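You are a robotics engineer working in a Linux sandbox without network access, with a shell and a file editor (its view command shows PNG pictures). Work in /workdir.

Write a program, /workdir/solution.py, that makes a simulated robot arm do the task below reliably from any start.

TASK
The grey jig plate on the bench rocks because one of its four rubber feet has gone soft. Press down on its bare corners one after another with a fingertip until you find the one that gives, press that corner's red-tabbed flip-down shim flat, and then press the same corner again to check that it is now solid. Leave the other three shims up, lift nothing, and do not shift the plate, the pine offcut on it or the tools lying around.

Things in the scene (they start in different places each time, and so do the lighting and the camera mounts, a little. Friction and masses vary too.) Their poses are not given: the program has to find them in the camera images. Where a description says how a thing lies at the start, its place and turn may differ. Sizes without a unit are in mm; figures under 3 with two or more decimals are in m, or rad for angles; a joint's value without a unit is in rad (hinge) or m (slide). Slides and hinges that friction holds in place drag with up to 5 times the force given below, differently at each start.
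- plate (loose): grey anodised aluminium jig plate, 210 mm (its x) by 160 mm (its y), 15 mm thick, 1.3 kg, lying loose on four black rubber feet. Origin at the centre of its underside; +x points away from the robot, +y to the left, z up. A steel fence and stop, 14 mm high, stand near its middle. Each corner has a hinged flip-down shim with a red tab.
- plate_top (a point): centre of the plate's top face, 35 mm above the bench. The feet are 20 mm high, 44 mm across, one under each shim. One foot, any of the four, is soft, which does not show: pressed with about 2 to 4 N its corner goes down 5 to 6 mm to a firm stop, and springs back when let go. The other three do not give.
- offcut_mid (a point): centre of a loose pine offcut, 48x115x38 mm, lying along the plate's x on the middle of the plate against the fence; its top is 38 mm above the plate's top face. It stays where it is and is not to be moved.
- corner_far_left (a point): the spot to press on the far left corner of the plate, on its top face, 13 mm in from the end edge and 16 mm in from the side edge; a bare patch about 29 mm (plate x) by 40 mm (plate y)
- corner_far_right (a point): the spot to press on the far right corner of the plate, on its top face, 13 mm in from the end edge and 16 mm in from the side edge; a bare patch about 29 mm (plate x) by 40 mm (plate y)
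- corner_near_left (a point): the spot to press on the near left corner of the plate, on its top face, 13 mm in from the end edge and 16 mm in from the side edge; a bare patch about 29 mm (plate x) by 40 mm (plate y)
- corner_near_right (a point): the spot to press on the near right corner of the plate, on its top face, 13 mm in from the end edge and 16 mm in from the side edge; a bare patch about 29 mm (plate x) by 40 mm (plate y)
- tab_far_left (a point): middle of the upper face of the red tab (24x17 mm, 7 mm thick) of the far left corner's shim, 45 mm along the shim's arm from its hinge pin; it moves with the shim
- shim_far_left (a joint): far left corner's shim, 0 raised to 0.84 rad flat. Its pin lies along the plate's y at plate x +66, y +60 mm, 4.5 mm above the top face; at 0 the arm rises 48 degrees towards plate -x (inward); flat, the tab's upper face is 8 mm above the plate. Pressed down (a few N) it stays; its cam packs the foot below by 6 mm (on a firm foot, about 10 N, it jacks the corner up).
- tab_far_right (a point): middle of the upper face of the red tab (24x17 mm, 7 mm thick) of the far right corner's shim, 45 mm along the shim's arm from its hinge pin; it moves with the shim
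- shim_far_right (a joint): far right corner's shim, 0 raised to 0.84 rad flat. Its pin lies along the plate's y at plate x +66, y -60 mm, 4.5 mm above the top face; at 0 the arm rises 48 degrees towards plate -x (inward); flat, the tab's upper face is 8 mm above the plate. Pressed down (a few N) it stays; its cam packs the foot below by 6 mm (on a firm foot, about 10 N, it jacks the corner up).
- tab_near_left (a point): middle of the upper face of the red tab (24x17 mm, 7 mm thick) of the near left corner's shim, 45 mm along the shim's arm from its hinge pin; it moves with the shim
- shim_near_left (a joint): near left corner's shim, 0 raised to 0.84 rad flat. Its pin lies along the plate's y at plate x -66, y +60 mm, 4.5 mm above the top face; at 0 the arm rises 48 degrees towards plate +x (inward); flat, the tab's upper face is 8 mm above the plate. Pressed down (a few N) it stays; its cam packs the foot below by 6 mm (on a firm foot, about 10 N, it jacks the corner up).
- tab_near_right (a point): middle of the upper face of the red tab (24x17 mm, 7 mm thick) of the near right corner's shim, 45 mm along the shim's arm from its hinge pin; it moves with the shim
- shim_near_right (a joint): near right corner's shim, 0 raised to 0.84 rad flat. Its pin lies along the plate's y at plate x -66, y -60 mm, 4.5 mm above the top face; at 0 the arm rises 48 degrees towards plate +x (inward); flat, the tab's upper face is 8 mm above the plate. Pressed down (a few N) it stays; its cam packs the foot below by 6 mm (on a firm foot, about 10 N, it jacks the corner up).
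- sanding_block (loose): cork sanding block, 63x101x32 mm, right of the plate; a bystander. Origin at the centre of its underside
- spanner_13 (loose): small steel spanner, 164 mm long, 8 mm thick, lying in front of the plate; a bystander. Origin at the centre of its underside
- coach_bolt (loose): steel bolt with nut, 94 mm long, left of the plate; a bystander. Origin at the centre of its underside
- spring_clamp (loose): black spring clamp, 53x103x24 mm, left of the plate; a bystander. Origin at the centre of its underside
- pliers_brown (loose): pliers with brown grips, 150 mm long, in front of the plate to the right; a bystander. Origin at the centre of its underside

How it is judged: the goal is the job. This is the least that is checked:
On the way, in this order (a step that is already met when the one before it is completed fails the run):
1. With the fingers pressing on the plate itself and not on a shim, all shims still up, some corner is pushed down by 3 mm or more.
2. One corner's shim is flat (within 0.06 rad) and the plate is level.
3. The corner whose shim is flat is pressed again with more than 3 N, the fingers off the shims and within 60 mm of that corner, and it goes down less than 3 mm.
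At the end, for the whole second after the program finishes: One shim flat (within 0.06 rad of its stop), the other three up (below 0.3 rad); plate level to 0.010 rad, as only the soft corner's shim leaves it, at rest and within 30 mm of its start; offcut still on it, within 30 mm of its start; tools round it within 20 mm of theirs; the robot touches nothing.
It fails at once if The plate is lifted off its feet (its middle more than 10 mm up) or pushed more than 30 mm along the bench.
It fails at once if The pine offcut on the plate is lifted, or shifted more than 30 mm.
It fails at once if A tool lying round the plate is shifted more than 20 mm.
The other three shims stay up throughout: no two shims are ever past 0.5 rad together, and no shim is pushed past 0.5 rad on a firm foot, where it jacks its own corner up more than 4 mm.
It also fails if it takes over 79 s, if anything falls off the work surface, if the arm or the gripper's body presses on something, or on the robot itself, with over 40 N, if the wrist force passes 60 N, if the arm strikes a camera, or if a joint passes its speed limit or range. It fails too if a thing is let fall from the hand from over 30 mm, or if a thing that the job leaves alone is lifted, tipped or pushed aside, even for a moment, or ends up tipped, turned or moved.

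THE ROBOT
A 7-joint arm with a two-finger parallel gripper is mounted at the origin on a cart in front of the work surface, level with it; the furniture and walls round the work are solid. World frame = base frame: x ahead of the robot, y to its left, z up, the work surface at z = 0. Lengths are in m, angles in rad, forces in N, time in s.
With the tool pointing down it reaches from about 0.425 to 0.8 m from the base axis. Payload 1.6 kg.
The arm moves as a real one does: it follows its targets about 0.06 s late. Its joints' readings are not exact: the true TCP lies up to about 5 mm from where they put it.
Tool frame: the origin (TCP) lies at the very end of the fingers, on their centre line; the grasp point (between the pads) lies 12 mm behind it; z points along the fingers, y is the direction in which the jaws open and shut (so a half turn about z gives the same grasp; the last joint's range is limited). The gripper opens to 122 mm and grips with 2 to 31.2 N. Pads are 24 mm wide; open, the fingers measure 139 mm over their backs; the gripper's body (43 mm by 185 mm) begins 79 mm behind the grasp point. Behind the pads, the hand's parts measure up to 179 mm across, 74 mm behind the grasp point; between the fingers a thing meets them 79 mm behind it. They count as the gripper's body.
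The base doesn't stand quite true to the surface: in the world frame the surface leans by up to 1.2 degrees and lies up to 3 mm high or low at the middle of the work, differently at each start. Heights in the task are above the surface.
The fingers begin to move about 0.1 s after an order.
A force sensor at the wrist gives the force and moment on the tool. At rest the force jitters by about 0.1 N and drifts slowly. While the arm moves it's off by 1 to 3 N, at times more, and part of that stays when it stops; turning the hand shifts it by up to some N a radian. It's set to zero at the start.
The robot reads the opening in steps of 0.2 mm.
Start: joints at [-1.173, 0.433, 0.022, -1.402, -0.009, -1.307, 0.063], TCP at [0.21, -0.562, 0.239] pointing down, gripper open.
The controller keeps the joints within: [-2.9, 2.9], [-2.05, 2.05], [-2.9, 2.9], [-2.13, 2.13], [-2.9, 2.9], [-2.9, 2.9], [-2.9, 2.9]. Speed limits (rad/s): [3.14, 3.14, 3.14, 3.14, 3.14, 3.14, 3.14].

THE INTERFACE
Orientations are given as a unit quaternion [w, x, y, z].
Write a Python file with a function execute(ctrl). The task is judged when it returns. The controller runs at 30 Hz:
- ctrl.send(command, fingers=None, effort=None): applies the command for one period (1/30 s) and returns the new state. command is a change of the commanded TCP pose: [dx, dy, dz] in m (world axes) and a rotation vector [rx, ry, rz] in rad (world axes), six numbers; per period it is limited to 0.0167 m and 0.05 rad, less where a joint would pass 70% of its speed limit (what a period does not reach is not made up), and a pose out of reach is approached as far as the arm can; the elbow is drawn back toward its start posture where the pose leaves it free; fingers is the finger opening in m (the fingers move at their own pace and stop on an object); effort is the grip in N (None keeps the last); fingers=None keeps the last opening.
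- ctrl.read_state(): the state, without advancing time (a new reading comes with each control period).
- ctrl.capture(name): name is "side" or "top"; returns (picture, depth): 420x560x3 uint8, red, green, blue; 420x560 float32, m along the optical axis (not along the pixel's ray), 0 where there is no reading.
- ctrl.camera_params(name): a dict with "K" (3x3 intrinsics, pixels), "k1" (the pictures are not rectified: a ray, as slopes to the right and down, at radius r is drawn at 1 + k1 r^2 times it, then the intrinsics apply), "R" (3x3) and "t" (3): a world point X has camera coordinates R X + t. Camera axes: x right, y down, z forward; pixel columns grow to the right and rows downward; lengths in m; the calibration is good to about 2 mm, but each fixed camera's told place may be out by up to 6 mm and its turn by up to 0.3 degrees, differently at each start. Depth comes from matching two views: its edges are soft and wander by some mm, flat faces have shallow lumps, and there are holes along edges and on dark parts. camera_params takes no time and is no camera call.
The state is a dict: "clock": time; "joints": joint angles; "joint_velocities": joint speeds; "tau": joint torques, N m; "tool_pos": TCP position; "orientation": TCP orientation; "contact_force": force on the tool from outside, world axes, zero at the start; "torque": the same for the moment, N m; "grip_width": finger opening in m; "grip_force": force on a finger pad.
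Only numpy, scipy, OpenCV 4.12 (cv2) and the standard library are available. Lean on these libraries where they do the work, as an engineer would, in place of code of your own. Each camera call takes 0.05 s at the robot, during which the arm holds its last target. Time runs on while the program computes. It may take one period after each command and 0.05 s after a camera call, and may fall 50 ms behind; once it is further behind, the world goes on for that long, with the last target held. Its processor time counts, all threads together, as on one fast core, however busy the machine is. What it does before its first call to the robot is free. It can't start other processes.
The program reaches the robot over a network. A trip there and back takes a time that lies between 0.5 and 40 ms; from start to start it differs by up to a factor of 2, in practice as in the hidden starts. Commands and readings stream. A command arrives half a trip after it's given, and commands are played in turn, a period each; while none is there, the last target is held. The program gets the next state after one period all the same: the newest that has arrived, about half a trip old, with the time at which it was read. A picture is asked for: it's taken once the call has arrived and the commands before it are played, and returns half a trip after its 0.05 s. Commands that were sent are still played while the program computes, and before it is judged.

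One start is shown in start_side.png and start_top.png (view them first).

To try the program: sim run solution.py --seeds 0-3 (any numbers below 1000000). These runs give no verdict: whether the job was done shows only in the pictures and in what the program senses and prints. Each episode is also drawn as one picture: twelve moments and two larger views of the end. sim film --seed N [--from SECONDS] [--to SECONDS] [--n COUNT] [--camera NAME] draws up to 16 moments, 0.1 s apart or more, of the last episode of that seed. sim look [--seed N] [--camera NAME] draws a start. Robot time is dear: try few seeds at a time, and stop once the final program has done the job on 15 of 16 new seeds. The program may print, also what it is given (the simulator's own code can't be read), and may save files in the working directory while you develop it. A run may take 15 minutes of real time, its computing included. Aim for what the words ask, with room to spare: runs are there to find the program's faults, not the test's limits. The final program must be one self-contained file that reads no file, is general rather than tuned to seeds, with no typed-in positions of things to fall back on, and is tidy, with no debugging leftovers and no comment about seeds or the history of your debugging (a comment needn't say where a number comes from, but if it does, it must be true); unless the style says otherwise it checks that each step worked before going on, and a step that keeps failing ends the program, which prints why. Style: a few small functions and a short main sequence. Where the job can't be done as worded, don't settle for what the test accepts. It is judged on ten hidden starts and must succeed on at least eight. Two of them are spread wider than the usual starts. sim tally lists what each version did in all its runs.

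View /workdir/start_side.png

View /workdir/start_top.png

```bash
cd /workdir; ls -la; sim --help; sim run --help; sim look --help; sim film --help; nproc; python3 -c "import matplotlib; print(matplotlib.__version__)"
```

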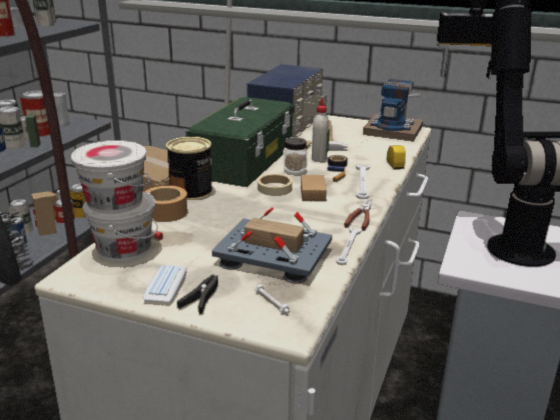

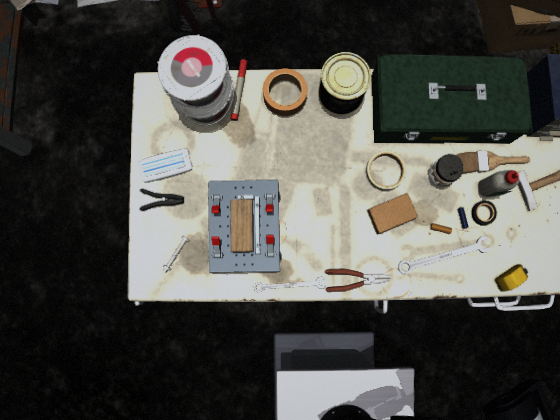

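```text
total 732
drwxr-xr-x  3 agent agent   4096 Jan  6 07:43 .
drwxr-xr-x 23 root  root    4096 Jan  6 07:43 ..
drwxr-xr-x  2 agent agent   4096 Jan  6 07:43 pics
-rw-r--r--  1 agent agent 361605 Jan  1  1970 start_side.png
-rw-r--r--  1 agent agent 370498 Jan  1  1970 start_top.png
usage: sim [-h] {run,look,film,tally} ...

positional arguments:
  {run,look,film,tally}

options:
  -h, --help            show this help message and exit
usage: sim run [-h] [--seeds SEEDS] [--film] program

positional arguments:
  program

options:
  -h, --help     show this help message and exit
  --seeds SEEDS
  --film
usage: sim look [-h] [--seed SEED] [--camera CAMERA]

options:
  -h, --help       show this help message and exit
  --seed SEED
  --camera CAMERA
usage: sim film [-h] [--seed SEED] [--from START] [--to STOP] [--n N]
                [--camera CAMERA]

options:
  -h, --help       show this help message and exit
  --seed SEED
  --from START
  --to STOP
  --n N
  --camera CAMERA
4
Traceback (most recent call last):
  File "<string>", line 1, in <module>
    import matplotlib; print(matplotlib.__version__)
    ^^^^^^^^^^^^^^^^^
ModuleNotFoundError: No module named 'matplotlib'
```

```bash
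cd /workdir; mkdir -p data; cat > grab.py <<'E'
import numpy as np, pickle, time
def execute(ctrl):
    d={'state':ctrl.read_state()}
    for c in ('top','side'):
        d[c]=[ctrl.capture(c) for _ in range(4)]
        d[c+'_p']=ctrl.camera_params(c)
    print(d['state'], d['top_p'], d['side_p'])
    pickle.dump(d,open('data/g_%d.pkl'%(time.time()*1000),'wb'))
E
sim run grab.py --seeds 0-5; ls data pics; sim tally
```

```text
seed 0: ran (1.87 s)
  peaks (forces smoothed over 0.04 s; joint_speed as a share of its limit): {'wrist_N': 0.08, 'joint_speed': 0.0}
  printed:
    {'clock': 0.0, 'joints': array([-1.16859705,  0.4331173 ,  0.02566238, -1.40205516, -0.00604887,
           -1.3104197 ,  0.06484059]), 'joint_velocities': array([-0.00163364, -0.00244775, -0.00046837,  0.00150167,  0.00462966,
            0.00118003, -0.00090995]), 'tau': array([ -0.30010737, -25.44546831,  -0.99610994,  10.79702538,
            -0.39517253,  -0.06978007,   0.03294992]), 'tool_pos': array([ 0.21478837, -0.55910972,  0.23808736]), 'orientation': array([-3.10702257e-03,  8.22908901e-01, -5.68164708e-01, -3.90307606e-04]), 'contact_force': array([0., 0., 0.]), 'torque': array([-0.00227379, -0.00147077, -0.00342014]), 'grip_force': 0.0, 'grip_width': 0.12190500000000001} {'K': array([[601.0488089 ,   0.        , 274.363529  ],
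           [  0.        , 601.0488089 , 202.99235475],
           [  0.        ,   0.        ,   1.        ]]), 'k1': -0.22396448321195753, 'R': array([[ 0.0026431 , -0.99995495, -0.00911671],
           [-0.9919629 , -0.00146847, -0.12652055],
           [ 0.12650147,  0.00937785, -0.99192209]]), 't': array([0.16455499, 0.52963354, 1.32318377])} {'K': array([[614.88717208,   0.        , 280.06929493],
           [  0.        , 614.88717208, 215.66125643],
           [  0.        ,   0.        ,   1.        ]]), 'k1': 0.04313876722235164, 'R': array([[-0.93370899, -0.35764014, -0.01676469],
           [-0.1388783 ,  0.40493987, -0.90373476],
           [ 0.33000052, -0.84149702, -0.42776445]]), 't': array([0.52128241, 0.08230415, 1.31455251])}
seed 1: ran (1.9 s)
  peaks (forces smoothed over 0.04 s; joint_speed as a share of its limit): {'wrist_N': 0.33, 'joint_speed': 0.0}
  printed:
    {'clock': 0.0, 'joints': array([-1.17692937,  0.43313759,  0.02557373, -1.40932173, -0.00405346,
           -1.3066053 ,  0.06414824]), 'joint_velocities': array([ 0.00447241, -0.00219469,  0.00697161,  0.00094983,  0.00716235,
           -0.00129478, -0.00750313]), 'tau': array([ 1.27386162e-01, -2.54971636e+01, -6.97645642e-01,  7.80027697e+00,
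           -3.55553955e-01,  2.40619374e-02,  3.32843062e-02]), 'tool_pos': array([ 0.20989428, -0.55894673,  0.23518142]), 'orientation': array([-0.00482032,  0.82056686, -0.57152857, -0.00137119]), 'contact_force': array([0., 0., 0.]), 'torque': array([ 0.00337502, -0.0077219 ,  0.0022846 ]), 'grip_force': 0.0, 'grip_width': 0.12190500000000001} {'K': array([[601.0488089 ,   0.        , 274.363529  ],
           [  0.        , 601.0488089 , 202.99235475],
           [  0.        ,   0.        ,   1.        ]]), 'k1': -0.22396448321195753, 'R': array([[-0.01912964, -0.99979833,  0.00611231],
           [-0.99611977,  0.01853328, -0.08603442],
           [ 0.08590379, -0.0077344 , -0.99627342]]), 't': array([0.15792402, 0.49357903, 1.33943187])} {'K': array([[614.88717208,   0.        , 280.06929493],
           [  0.        , 614.88717208, 215.66125643],
           [  0.        ,   0.        ,   1.        ]]), 'k1': 0.04313876722235164, 'R': array([[-0.93978017, -0.34165488,  0.00922897],
           [-0.15835813,  0.41134415, -0.89761835],
           [ 0.3028794 , -0.8450254 , -0.4406769 ]]), 't': array([0.51555718, 0.08301697, 1.3373887 ])}
seed 2: ran (1.97 s)
  peaks (forces smoothed over 0.04 s; joint_speed as a share of its limit): {'wrist_N': 1.04, 'joint_speed': 0.01}
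  printed:
    {'clock': 0.0, 'joints': array([-1.16842484,  0.44230518,  0.02573527, -1.40272439, -0.00377552,
           -1.31052239,  0.06542109]), 'joint_velocities': array([ 0.00875734, -0.00696155,  0.00965901,  0.00582137,  0.00709024,
           -0.01603519,  0.00300926]), 'tau': array([-4.02827905e-01, -1.70900639e+01, -1.03634987e+00,  1.02699698e+01,
           -3.78259245e-01, -9.03877201e-02, -6.13061548e-04]), 'tool_pos': array([ 0.21551291, -0.55874751,  0.23225407]), 'orientation': array([-0.00671526,  0.82261524, -0.56854445, -0.0040347 ]), 'contact_force': array([0., 0., 0.]), 'torque': array([ 0.00084999,  0.00443444, -0.00241516]), 'grip_force': 0.0, 'grip_width': 0.12190500000000001} {'K': array([[601.0488089 ,   0.        , 274.363529  ],
           [  0.        , 601.0488089 , 202.99235475],
           [  0.        ,   0.        ,   1.        ]]), 'k1': -0.22396448321195753, 'R': array([[-0.02921016, -0.99936555, -0.02037786],
           [-0.99150888,  0.03155288, -0.12615294],
           [ 0.12671588,  0.01651988, -0.99180148]]), 't': array([0.16897017, 0.5079673 , 1.3447083 ])} {'K': array([[614.88717208,   0.        , 280.06929493],
           [  0.        , 614.88717208, 215.66125643],
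           [  0.        ,   0.        ,   1.        ]]), 'k1': 0.04313876722235164, 'R': array([[-0.93202539, -0.36101163, -0.03161146],
           [-0.13289798,  0.42164513, -0.89696907],
           [ 0.33714508, -0.83179685, -0.44096168]]), 't': array([0.55355478, 0.07474854, 1.30913977])}
seed 3: ran (1.9 s)
  peaks (forces smoothed over 0.04 s; joint_speed as a share of its limit): {'wrist_N': 0.7, 'joint_speed': 0.02}
  printed:
    {'clock': 0.0, 'joints': array([-1.16930683,  0.43318576,  0.02551021, -1.40938165, -0.00399358,
           -1.30406532,  0.06577272]), 'joint_velocities': array([ 0.0096938 , -0.00093494,  0.00018489, -0.00101272, -0.00576664,
           -0.00482993, -0.01686244]), 'tau': array([ -0.5835486 , -25.77439224,  -1.10879311,   7.76889117,
            -0.45724377,  -0.17179438,   0.03448092]), 'tool_pos': array([ 0.21444304, -0.55801713,  0.23512502]), 'orientation': array([-4.20322934e-03,  8.22256871e-01, -5.69100918e-01, -3.42172102e-04]), 'contact_force': array([0., 0., 0.]), 'torque': array([-0.00224623, -0.00312266, -0.00477509]), 'grip_force': 0.0, 'grip_width': 0.12190500000000001} {'K': array([[601.0488089 ,   0.        , 274.363529  ],
           [  0.        , 601.0488089 , 202.99235475],
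           [  0.        ,   0.        ,   1.        ]]), 'k1': -0.22396448321195753, 'R': array([[-0.01231118, -0.99987457, -0.00996409],
           [-0.99149355,  0.01349804, -0.12945405],
           [ 0.12957231,  0.0082856 , -0.99153536]]), 't': array([0.159538  , 0.50612683, 1.33591292])} {'K': array([[614.88717208,   0.        , 280.06929493],
           [  0.        , 614.88717208, 215.66125643],
           [  0.        ,   0.        ,   1.        ]]), 'k1': 0.04313876722235164, 'R': array([[-0.92043196, -0.39085994,  0.00578822],
           [-0.17387371,  0.39610172, -0.90159379],
           [ 0.35010417, -0.83086216, -0.43254495]]), 't': array([0.53579397, 0.08689096, 1.30610397])}
seed 4: ran (1.87 s)
  peaks (forces smoothed over 0.04 s; joint_speed as a share of its limit): {'wrist_N': 0.3, 'joint_speed': 0.0}
  printed:
    {'clock': 0.0, 'joints': array([-1.17692022,  0.43312385,  0.02548848, -1.40203936, -0.00612815,
           -1.30533104,  0.0636758 ]), 'joint_velocities': array([ 0.0024016 , -0.00201211,  0.00049991,  0.00208341,  0.00274417,
           -0.00495191, -0.00308364]), 'tau': array([ 7.08403537e-02, -2.56965934e+01, -9.15439954e-01,  1.07639264e+01,
           -4.12390763e-01, -1.31420995e-01, -7.40997855e-03]), 'tool_pos': array([ 0.21065114, -0.56233841,  0.23809638]), 'orientation': array([-0.00172563,  0.82082883, -0.57116892,  0.00176591]), 'contact_force': array([0., 0., 0.]), 'torque': array([ 0.00886933, -0.00637032,  0.00952465]), 'grip_force': 0.0, 'grip_width': 0.12190500000000001} {'K': array([[601.0488089 ,   0.        , 274.363529  ],
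           [  0.        , 601.0488089 , 202.99235475],
           [  0.        ,   0.        ,   1.        ]]), 'k1': -0.22396448321195753, 'R': array([[-0.0326723 , -0.99942881,  0.00863511],
           [-0.9925826 ,  0.03143383, -0.11743801],
           [ 0.1170995 , -0.01240803, -0.99304267]]), 't': array([0.16094015, 0.52880543, 1.32344065])} {'K': array([[614.88717208,   0.        , 280.06929493],
           [  0.        , 614.88717208, 215.66125643],
           [  0.        ,   0.        ,   1.        ]]), 'k1': 0.04313876722235164, 'R': array([[-0.92411962, -0.38034174,  0.03664823],
           [-0.19188528,  0.37899554, -0.90528582],
           [ 0.33042847, -0.84362465, -0.42321919]]), 't': array([0.53331338, 0.12765796, 1.3282337 ])}
seed 5: ran (1.92 s)
  peaks (forces smoothed over 0.04 s; joint_speed as a share of its limit): {'wrist_N': 0.12, 'joint_speed': 0.0}
  printed:
    {'clock': 0.0, 'joints': array([-1.16847852,  0.43312423,  0.02586802, -1.40205039, -0.00928385,
           -1.31051379,  0.06444256]), 'joint_velocities': array([ 3.53503681e-03, -2.80061911e-03,  4.18600642e-03,  1.38096813e-03,
            5.74579835e-03, -4.92307683e-04, -8.99526387e-05]), 'tau': array([ -0.33919815, -25.33759734,  -0.87723051,  10.775789  ,
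            -0.70638542,  -0.03100027,   0.04106088]), 'tool_pos': array([ 0.21409233, -0.55945552,  0.23818283]), 'orientation': array([-0.00182745,  0.82334885, -0.56753138, -0.00120991]), 'contact_force': array([0., 0., 0.]), 'torque': array([-0.00074956,  0.00200634,  0.00321618]), 'grip_force': 0.0, 'grip_width': 0.12190500000000001} {'K': array([[601.0488089 ,   0.        , 274.363529  ],
           [  0.        , 601.0488089 , 202.99235475],
           [  0.        ,   0.        ,   1.        ]]), 'k1': -0.22396448321195753, 'R': array([[-0.01976789, -0.99968158, -0.01568372],
           [-0.9907683 ,  0.02169109, -0.13381955],
           [ 0.13411713,  0.01289361, -0.9908816 ]]), 't': array([0.16044018, 0.5153067 , 1.34012837])} {'K': array([[614.88717208,   0.        , 280.06929493],
           [  0.        , 614.88717208, 215.66125643],
           [  0.        ,   0.        ,   1.        ]]), 'k1': 0.04313876722235164, 'R': array([[-0.93848941, -0.3443515 , -0.02568414],
           [-0.13438256,  0.43273435, -0.89144956],
           [ 0.3180864 , -0.83316447, -0.45239144]]), 't': array([0.53454952, 0.05774195, 1.30944418])}
6 run
data:
g_1799221512284.pkl
g_1799221512311.pkl
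g_1799221512331.pkl
g_1799221512630.pkl
g_1799221522242.pkl
g_1799221522261.pkl

pics:
version 1, grab.py: 6 runs, on seeds 0-5; peak wrist force 1 N, highest fall 0 mm, largest shift of a thing to be left alone 0 mm
The program as it stands hasn't run.
```

```bash
cd /workdir; cat > v.py <<'E'
import numpy as np, cv2, pickle, glob
def proj(p,X):
    c=X@p['R'].T+p['t']; s=c[...,:2]/c[...,2:]; s=s*(1+p['k1']*(s**2).sum(-1,keepdims=True))
    return s*np.diag(p['K'])[:2]+p['K'][:2,2]
def cloud(p,d):
    v,u=np.mgrid[:420,:560]
    s=cv2.undistortPoints(np.stack([u,v],-1).reshape(-1,1,2).astype(float),p['K'],np.array([p['k1'],0,0,0])).reshape(420,560,2)
    return (np.dstack([s*d[...,None],d])-p['t'])@p['R']
if __name__=='__main__':
  rows=[];hs=[];ss=[]
  for f in sorted(glob.glob('data/g_*')):
    d=pickle.load(open(f,'rb'))
    im,dp=d['top'][0]
    P=cloud(d['top_p'],dp)
    h=cv2.applyColorMap(np.clip((P[...,2]+.01)/.1*255,0,255).astype('u1'),cv2.COLORMAP_TURBO); h[dp==0]=0
    c=lambda a:cv2.resize(a[150:310,165:325],None,fx=3.5,fy=3.5,interpolation=cv2.INTER_CUBIC)
    rows.append(c(im[...,::-1]));hs.append(c(h))
    ss.append(cv2.resize(d['side'][0][0][170:310,190:350,::-1],None,fx=3.5,fy=3.5,interpolation=cv2.INTER_CUBIC))
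    print(np.std(d['top'][0][1][200:250,220:260]-d['top'][1][1][200:250,220:260]), -d['top_p']['R'].T@d['top_p']['t'], -d['side_p']['R'].T@d['side_p']['t'])
  for k in (0,3): cv2.imwrite('a%d.png'%k,np.vstack([np.hstack(x[k:k+3]) for x in (rows,hs,ss)]))
E
python3 v.py
```

View /workdir/a0.png

View /workdir/a3.png

```text
0.20478776 [0.37962258 0.15910424 1.37593987] [0.09258933 1.27212151 0.6591158 ]
0.123562835 [0.35755721 0.15291672 1.38100495] [0.06435332 1.2592953  0.64543909]
0.15531789 [0.33068826 0.14161743 1.39171471] [0.0509975  1.26019511 0.64018774]
0.29498968 [0.33819384 0.13062073 1.4012085 ] [0.08449101 1.25726069 0.66182627]
0.17747223 [0.37516712 0.16064713 1.37494516] [0.07845481 1.27499022 0.65815593]
0.18944144 [0.33398693 0.13193244 1.39938296] [0.09291219 1.25006837 0.65758481]
```

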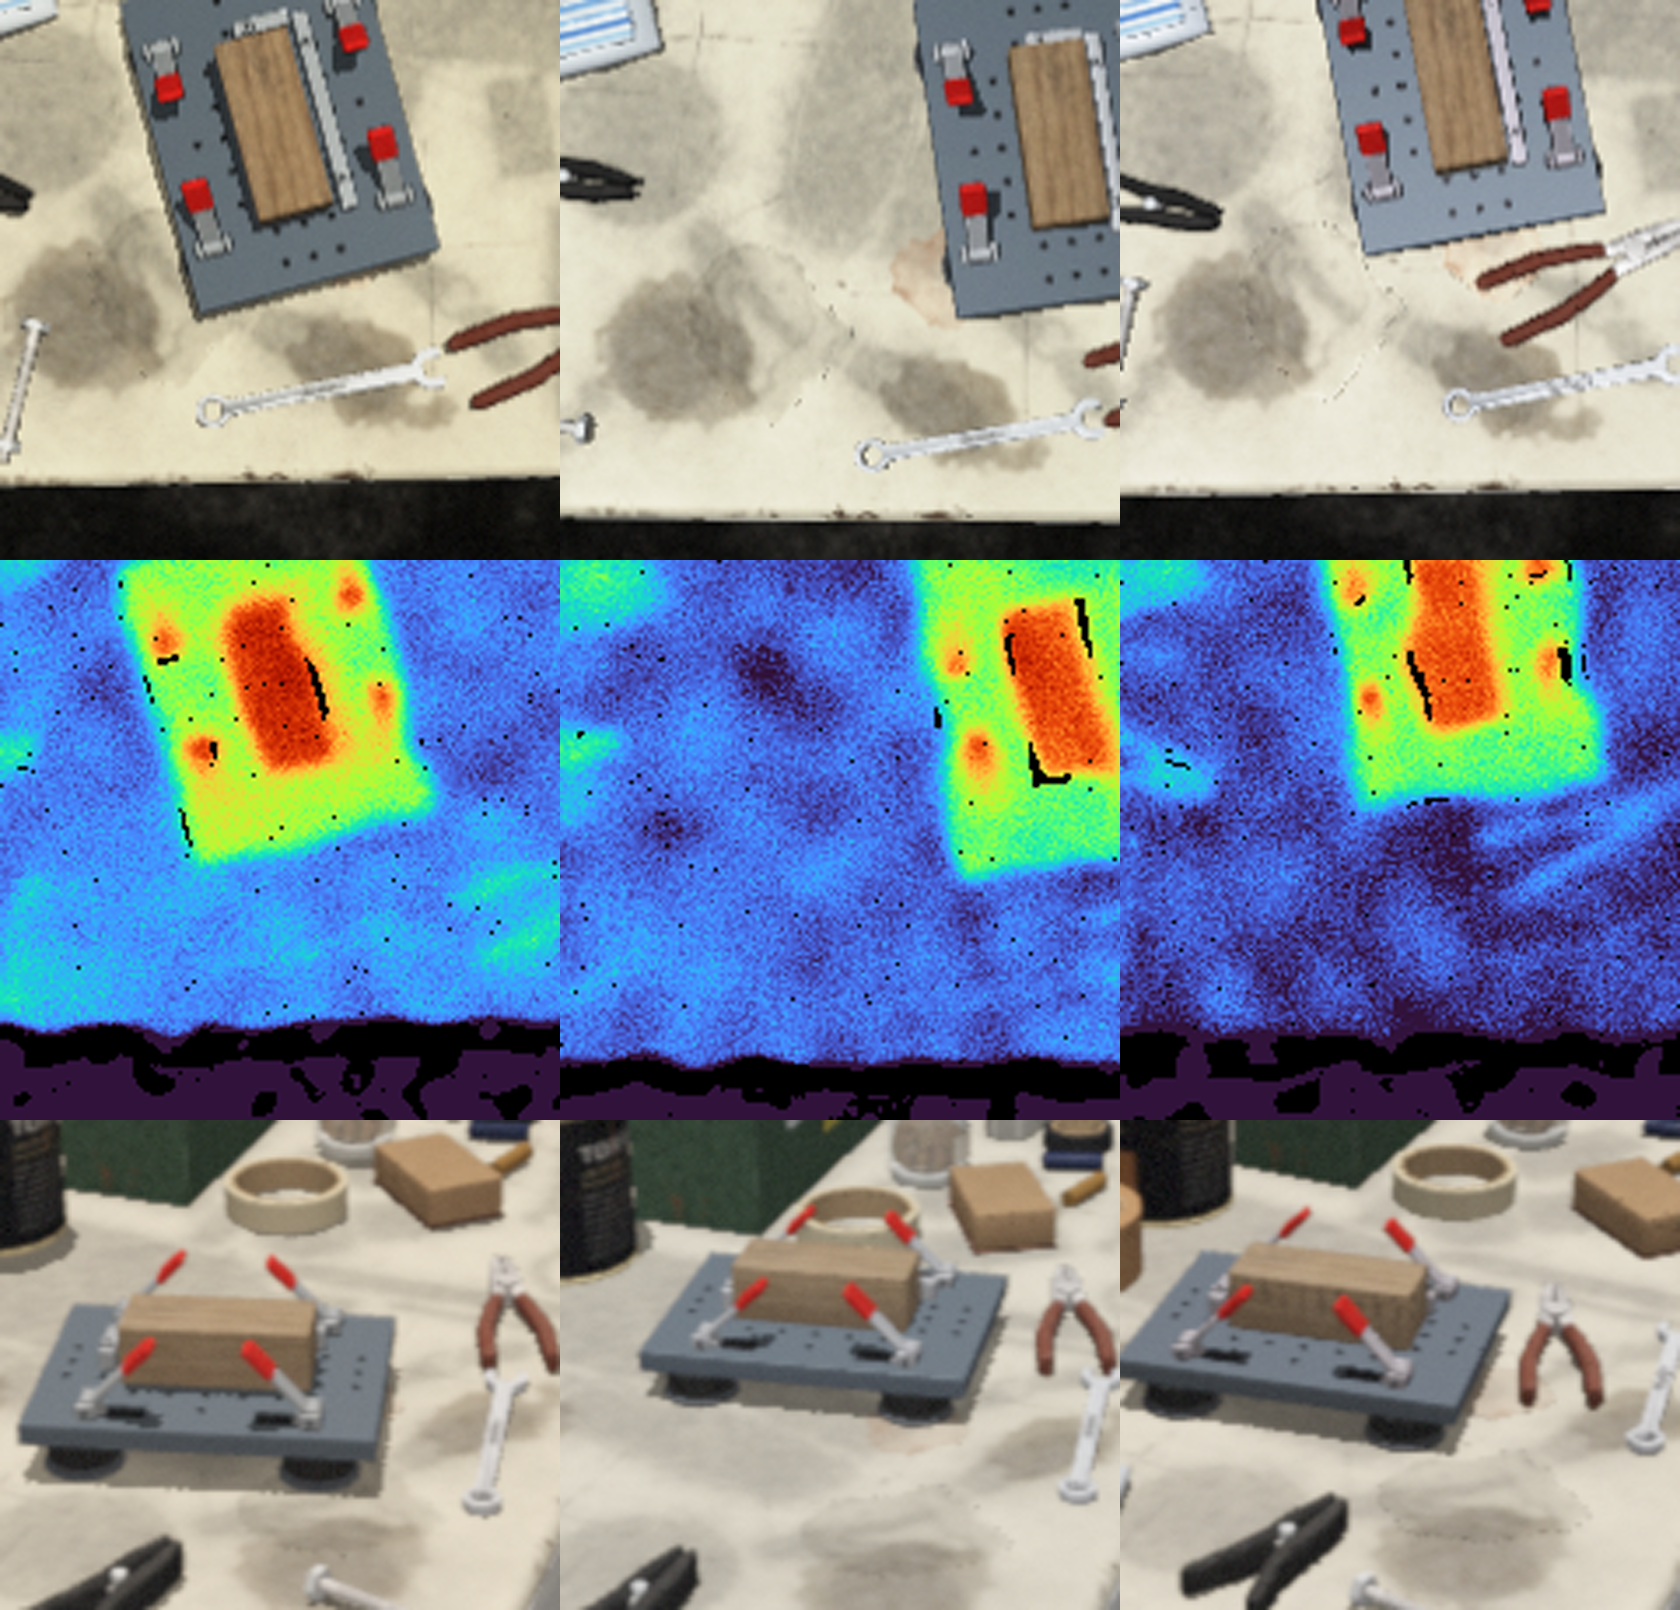

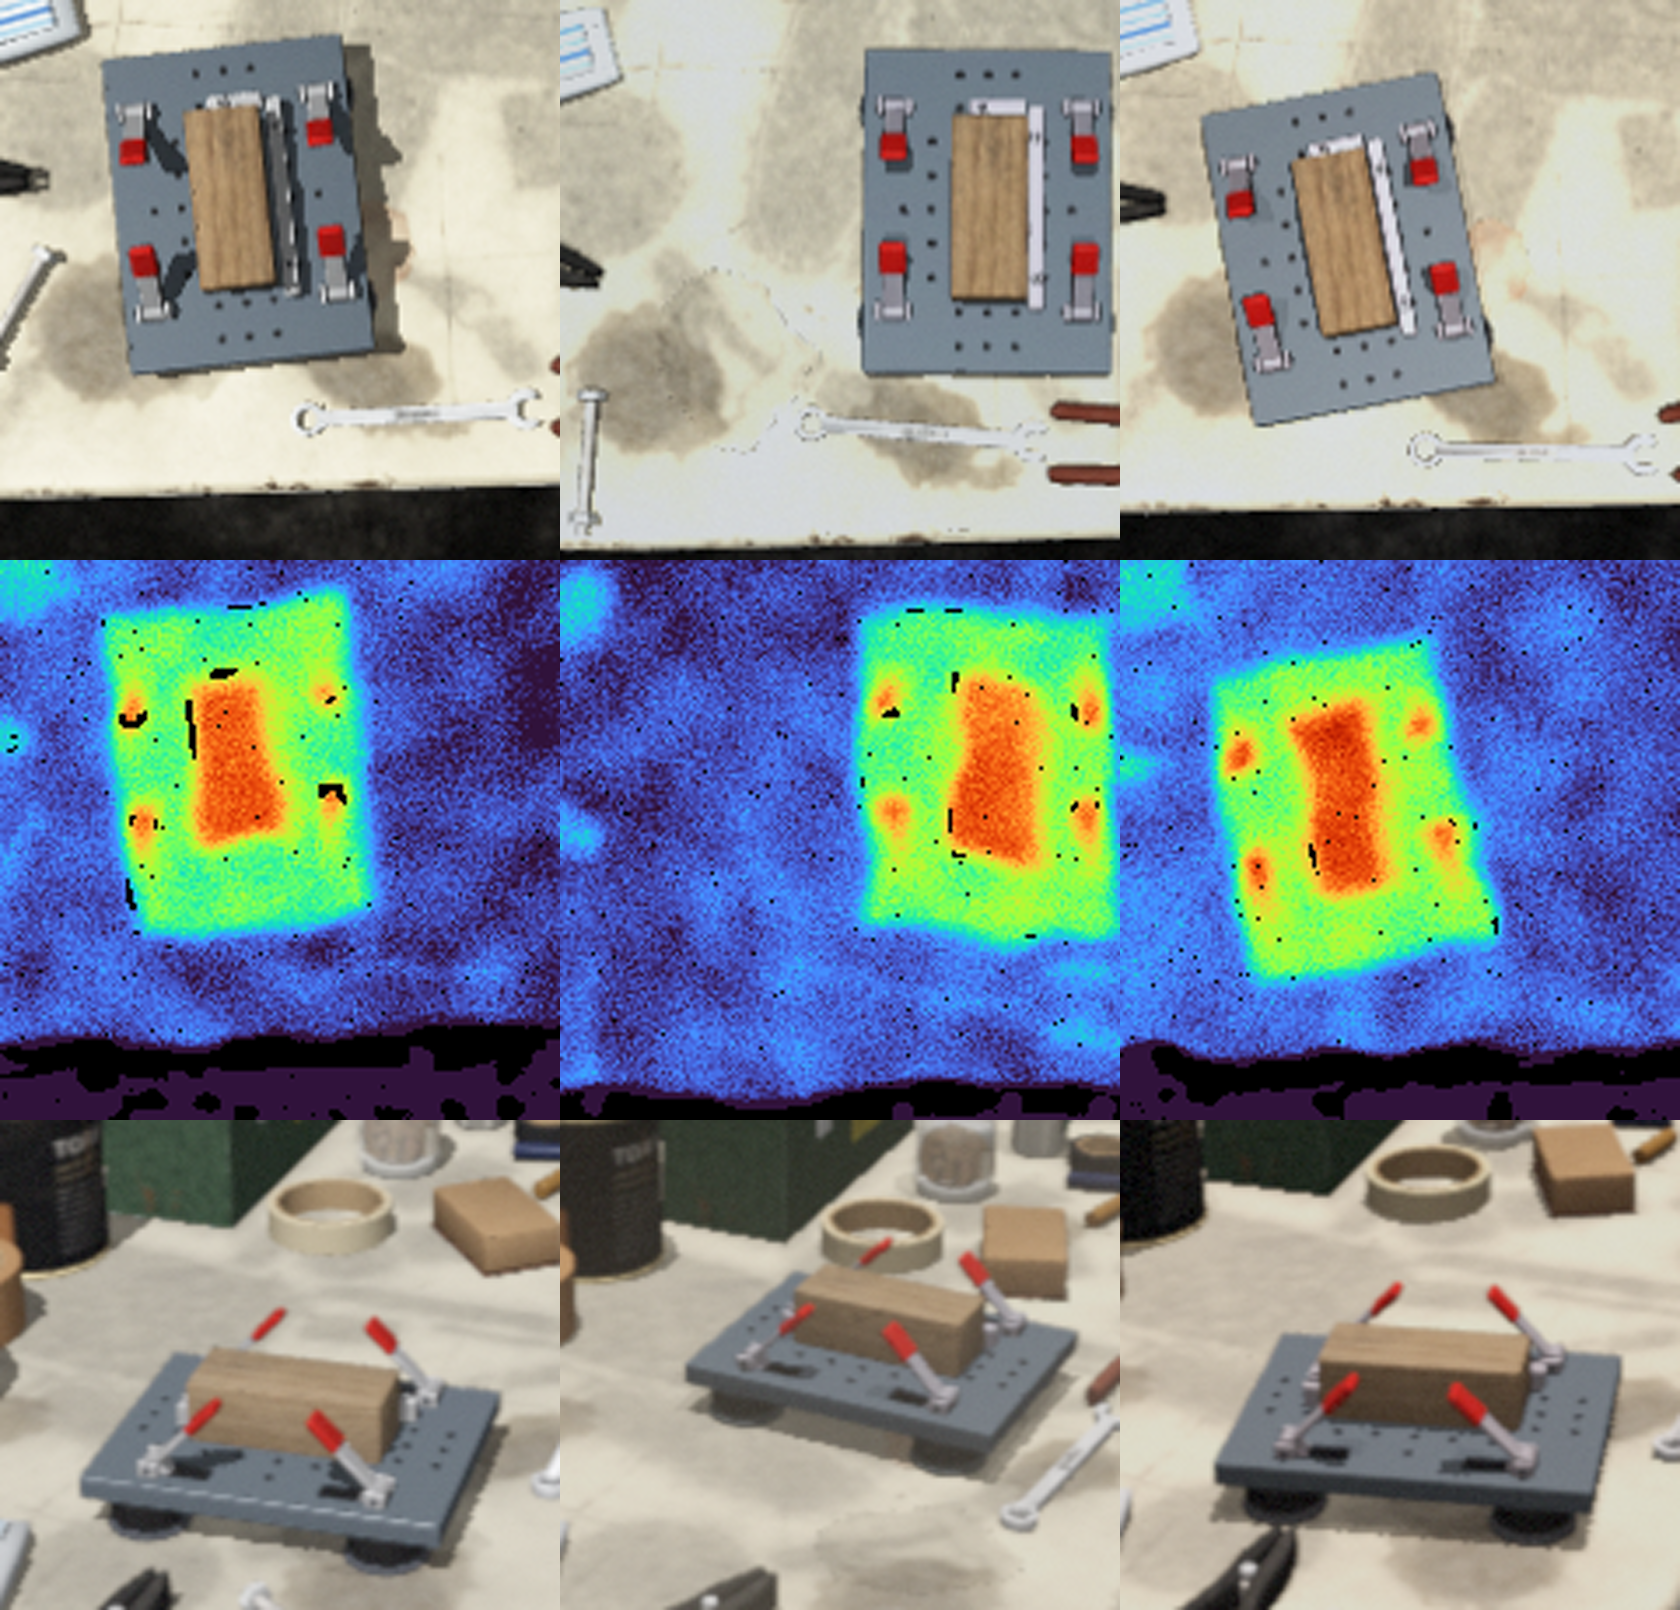

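```bash
cd /workdir; cat > p.py <<'E'
from v import *
import itertools
from scipy.optimize import least_squares
S=np.array([[1,1],[1,-1],[-1,-1],[-1,1]])
TAB=np.c_[S*[.0359,.06],np.full(4,.0379)]
def blobs(im):
    f=im.astype(float); r=(f[...,0]-f[...,1:].max(-1))
    m=(r>35)&(r>.45*f[...,0])
    n,l,st,c=cv2.connectedComponentsWithStats(m.astype('u1'))
    return c[1:],st[1:,4]
for f in sorted(glob.glob('data/g_*')):
    d=pickle.load(open(f,'rb'))
    im,dp=d['top'][0]; p=d['top_p']; P=cloud(p,dp)
    c,a=blobs(im); k=(a>15)&(a<120); c=c[k];a=a[k]
    s=cv2.undistortPoints(c[:,None],p['K'],np.array([p['k1'],0,0,0]))[:,0]
    ray=np.c_[s,np.ones(len(s))]@p['R']; o=-p['R'].T@p['t']; X=o+ray*((.073-o[2])/ray[:,2:])
    best=[]
    for q in itertools.permutations(range(len(X)),4):
        Y=X[list(q),:2]; z=(Y-Y.mean(0))@[1,1j]; t=TAB[:,:2]@[1,1j]; y=np.angle((z*t.conj()).sum())
        if abs(y)<1.5: best.append((np.abs(z-t*np.exp(1j*y)).max(),q,Y.mean(0),y))
    e,q,m,y=min(best,key=lambda b:b[0]); print(len(X),round(e,4),m.round(4),round(y,3),a[list(q)])
    R=np.array([[np.cos(y),-np.sin(y),0],[np.sin(y),np.cos(y),0],[0,0,1]])
    W=TAB@R.T+[*m,.035]
    cs,a=blobs(d['side'][0][0]); u=proj(d['side_p'],W); j=np.linalg.norm(u[:,None]-cs,axis=2).argmin(1); print((cs[j]-u).round(1).tolist(),a[j])
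    L=(P-[*m,0])@R; k=(abs(L[...,0])>.08)&(abs(L[...,0])<.095)&(abs(L[...,1])<.065)&(dp>0); print('z',np.median(L[k][:,2]))
    k=(P[...,2]>.11)&(dp>0)&(P[...,0]>.3); D=np.linalg.norm(P[k][:,:2]-(m+R[:2,:2]@[.092,.064]),axis=1); print('tall near FL',np.sort(D)[10])
h=cv2.applyColorMap(np.clip((P[...,2])/.3*255,0,255).astype('u1'),cv2.COLORMAP_TURBO); h[dp==0]=0
h=cv2.resize(h,None,fx=2,fy=2)
for x in np.arange(.3,1.1,.1):
  for y in np.arange(-.6,.6,.1):
    u=(proj(p,np.array([x,y,0]))*2).astype(int); cv2.putText(h,'.%.1f,%.1f'%(x,y),tuple(map(int,u)),0,.35,(255,255,255))
cv2.imwrite('a0.png',h)
k=(dp>0)&(P[...,0]>.3)&(np.hypot(P[...,0],P[...,1])<.75)&(P[...,1]>-.45); print(np.sort(P[k][:,2])[-20:])
E
python3 p.py
```

View /workdir/a0.png

```text
6 0.0014 [0.5376 0.2162] 0.248 [58 55 74 71]
[[1.2, -1.6], [0.6, -1.3], [-0.4, -1.1], [-0.1, -2.6]] [57 26 32 64]
z 0.037751426972873446
tall near FL 0.11588314986278145
8 0.0018 [0.559  0.0925] 0.136 [56 62 71 70]
[[2.4, 4.1], [2.6, 4.0], [0.5, 4.0], [1.2, 3.6]] [37 26 38 56]
z 0.032085432626404405
tall near FL 0.1611804992190527
9 0.0013 [0.58   0.1837] 0.169 [51 54 66 65]
[[-0.6, -1.2], [-0.6, -0.7], [-1.5, -0.7], [-1.2, -1.0]] [43 19 34 67]
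z 0.03291156398539941
tall near FL 0.07499407621782905
9 0.0008 [0.5048 0.2503] 0.077 [54 52 61 61]
[[-1.2, 2.8], [-1.1, 3.4], [-1.6, 3.3], [-1.4, 2.5]] [44 26 42 72]
z 0.03226123383914979
tall near FL 0.13598572339289003
6 0.0016 [0.5174 0.117 ] -0.046 [58 60 69 70]
[[-2.1, 0.7], [-3.1, 1.3], [-3.1, -0.1], [-3.2, -0.1]] [30 21 41 62]
z 0.03429081545631041
tall near FL 0.16518204343361884
7 0.0016 [0.4812 0.2534] 0.156 [52 55 65 66]
[[0.4, -1.0], [0.1, 0.8], [-0.8, 0.0], [-0.8, -0.7]] [66 26 38 85]
z 0.03541360308032449
tall near FL 0.15790797955035873
[0.14439498 0.14455309 0.14459534 0.14466243 0.14466296 0.14484113
 0.14497184 0.14501891 0.14509337 0.14529163 0.14533915 0.14539382
 0.14590326 0.14642874 0.14647726 0.14648714 0.14653675 0.1467467
 0.14695234 0.14873738]
```

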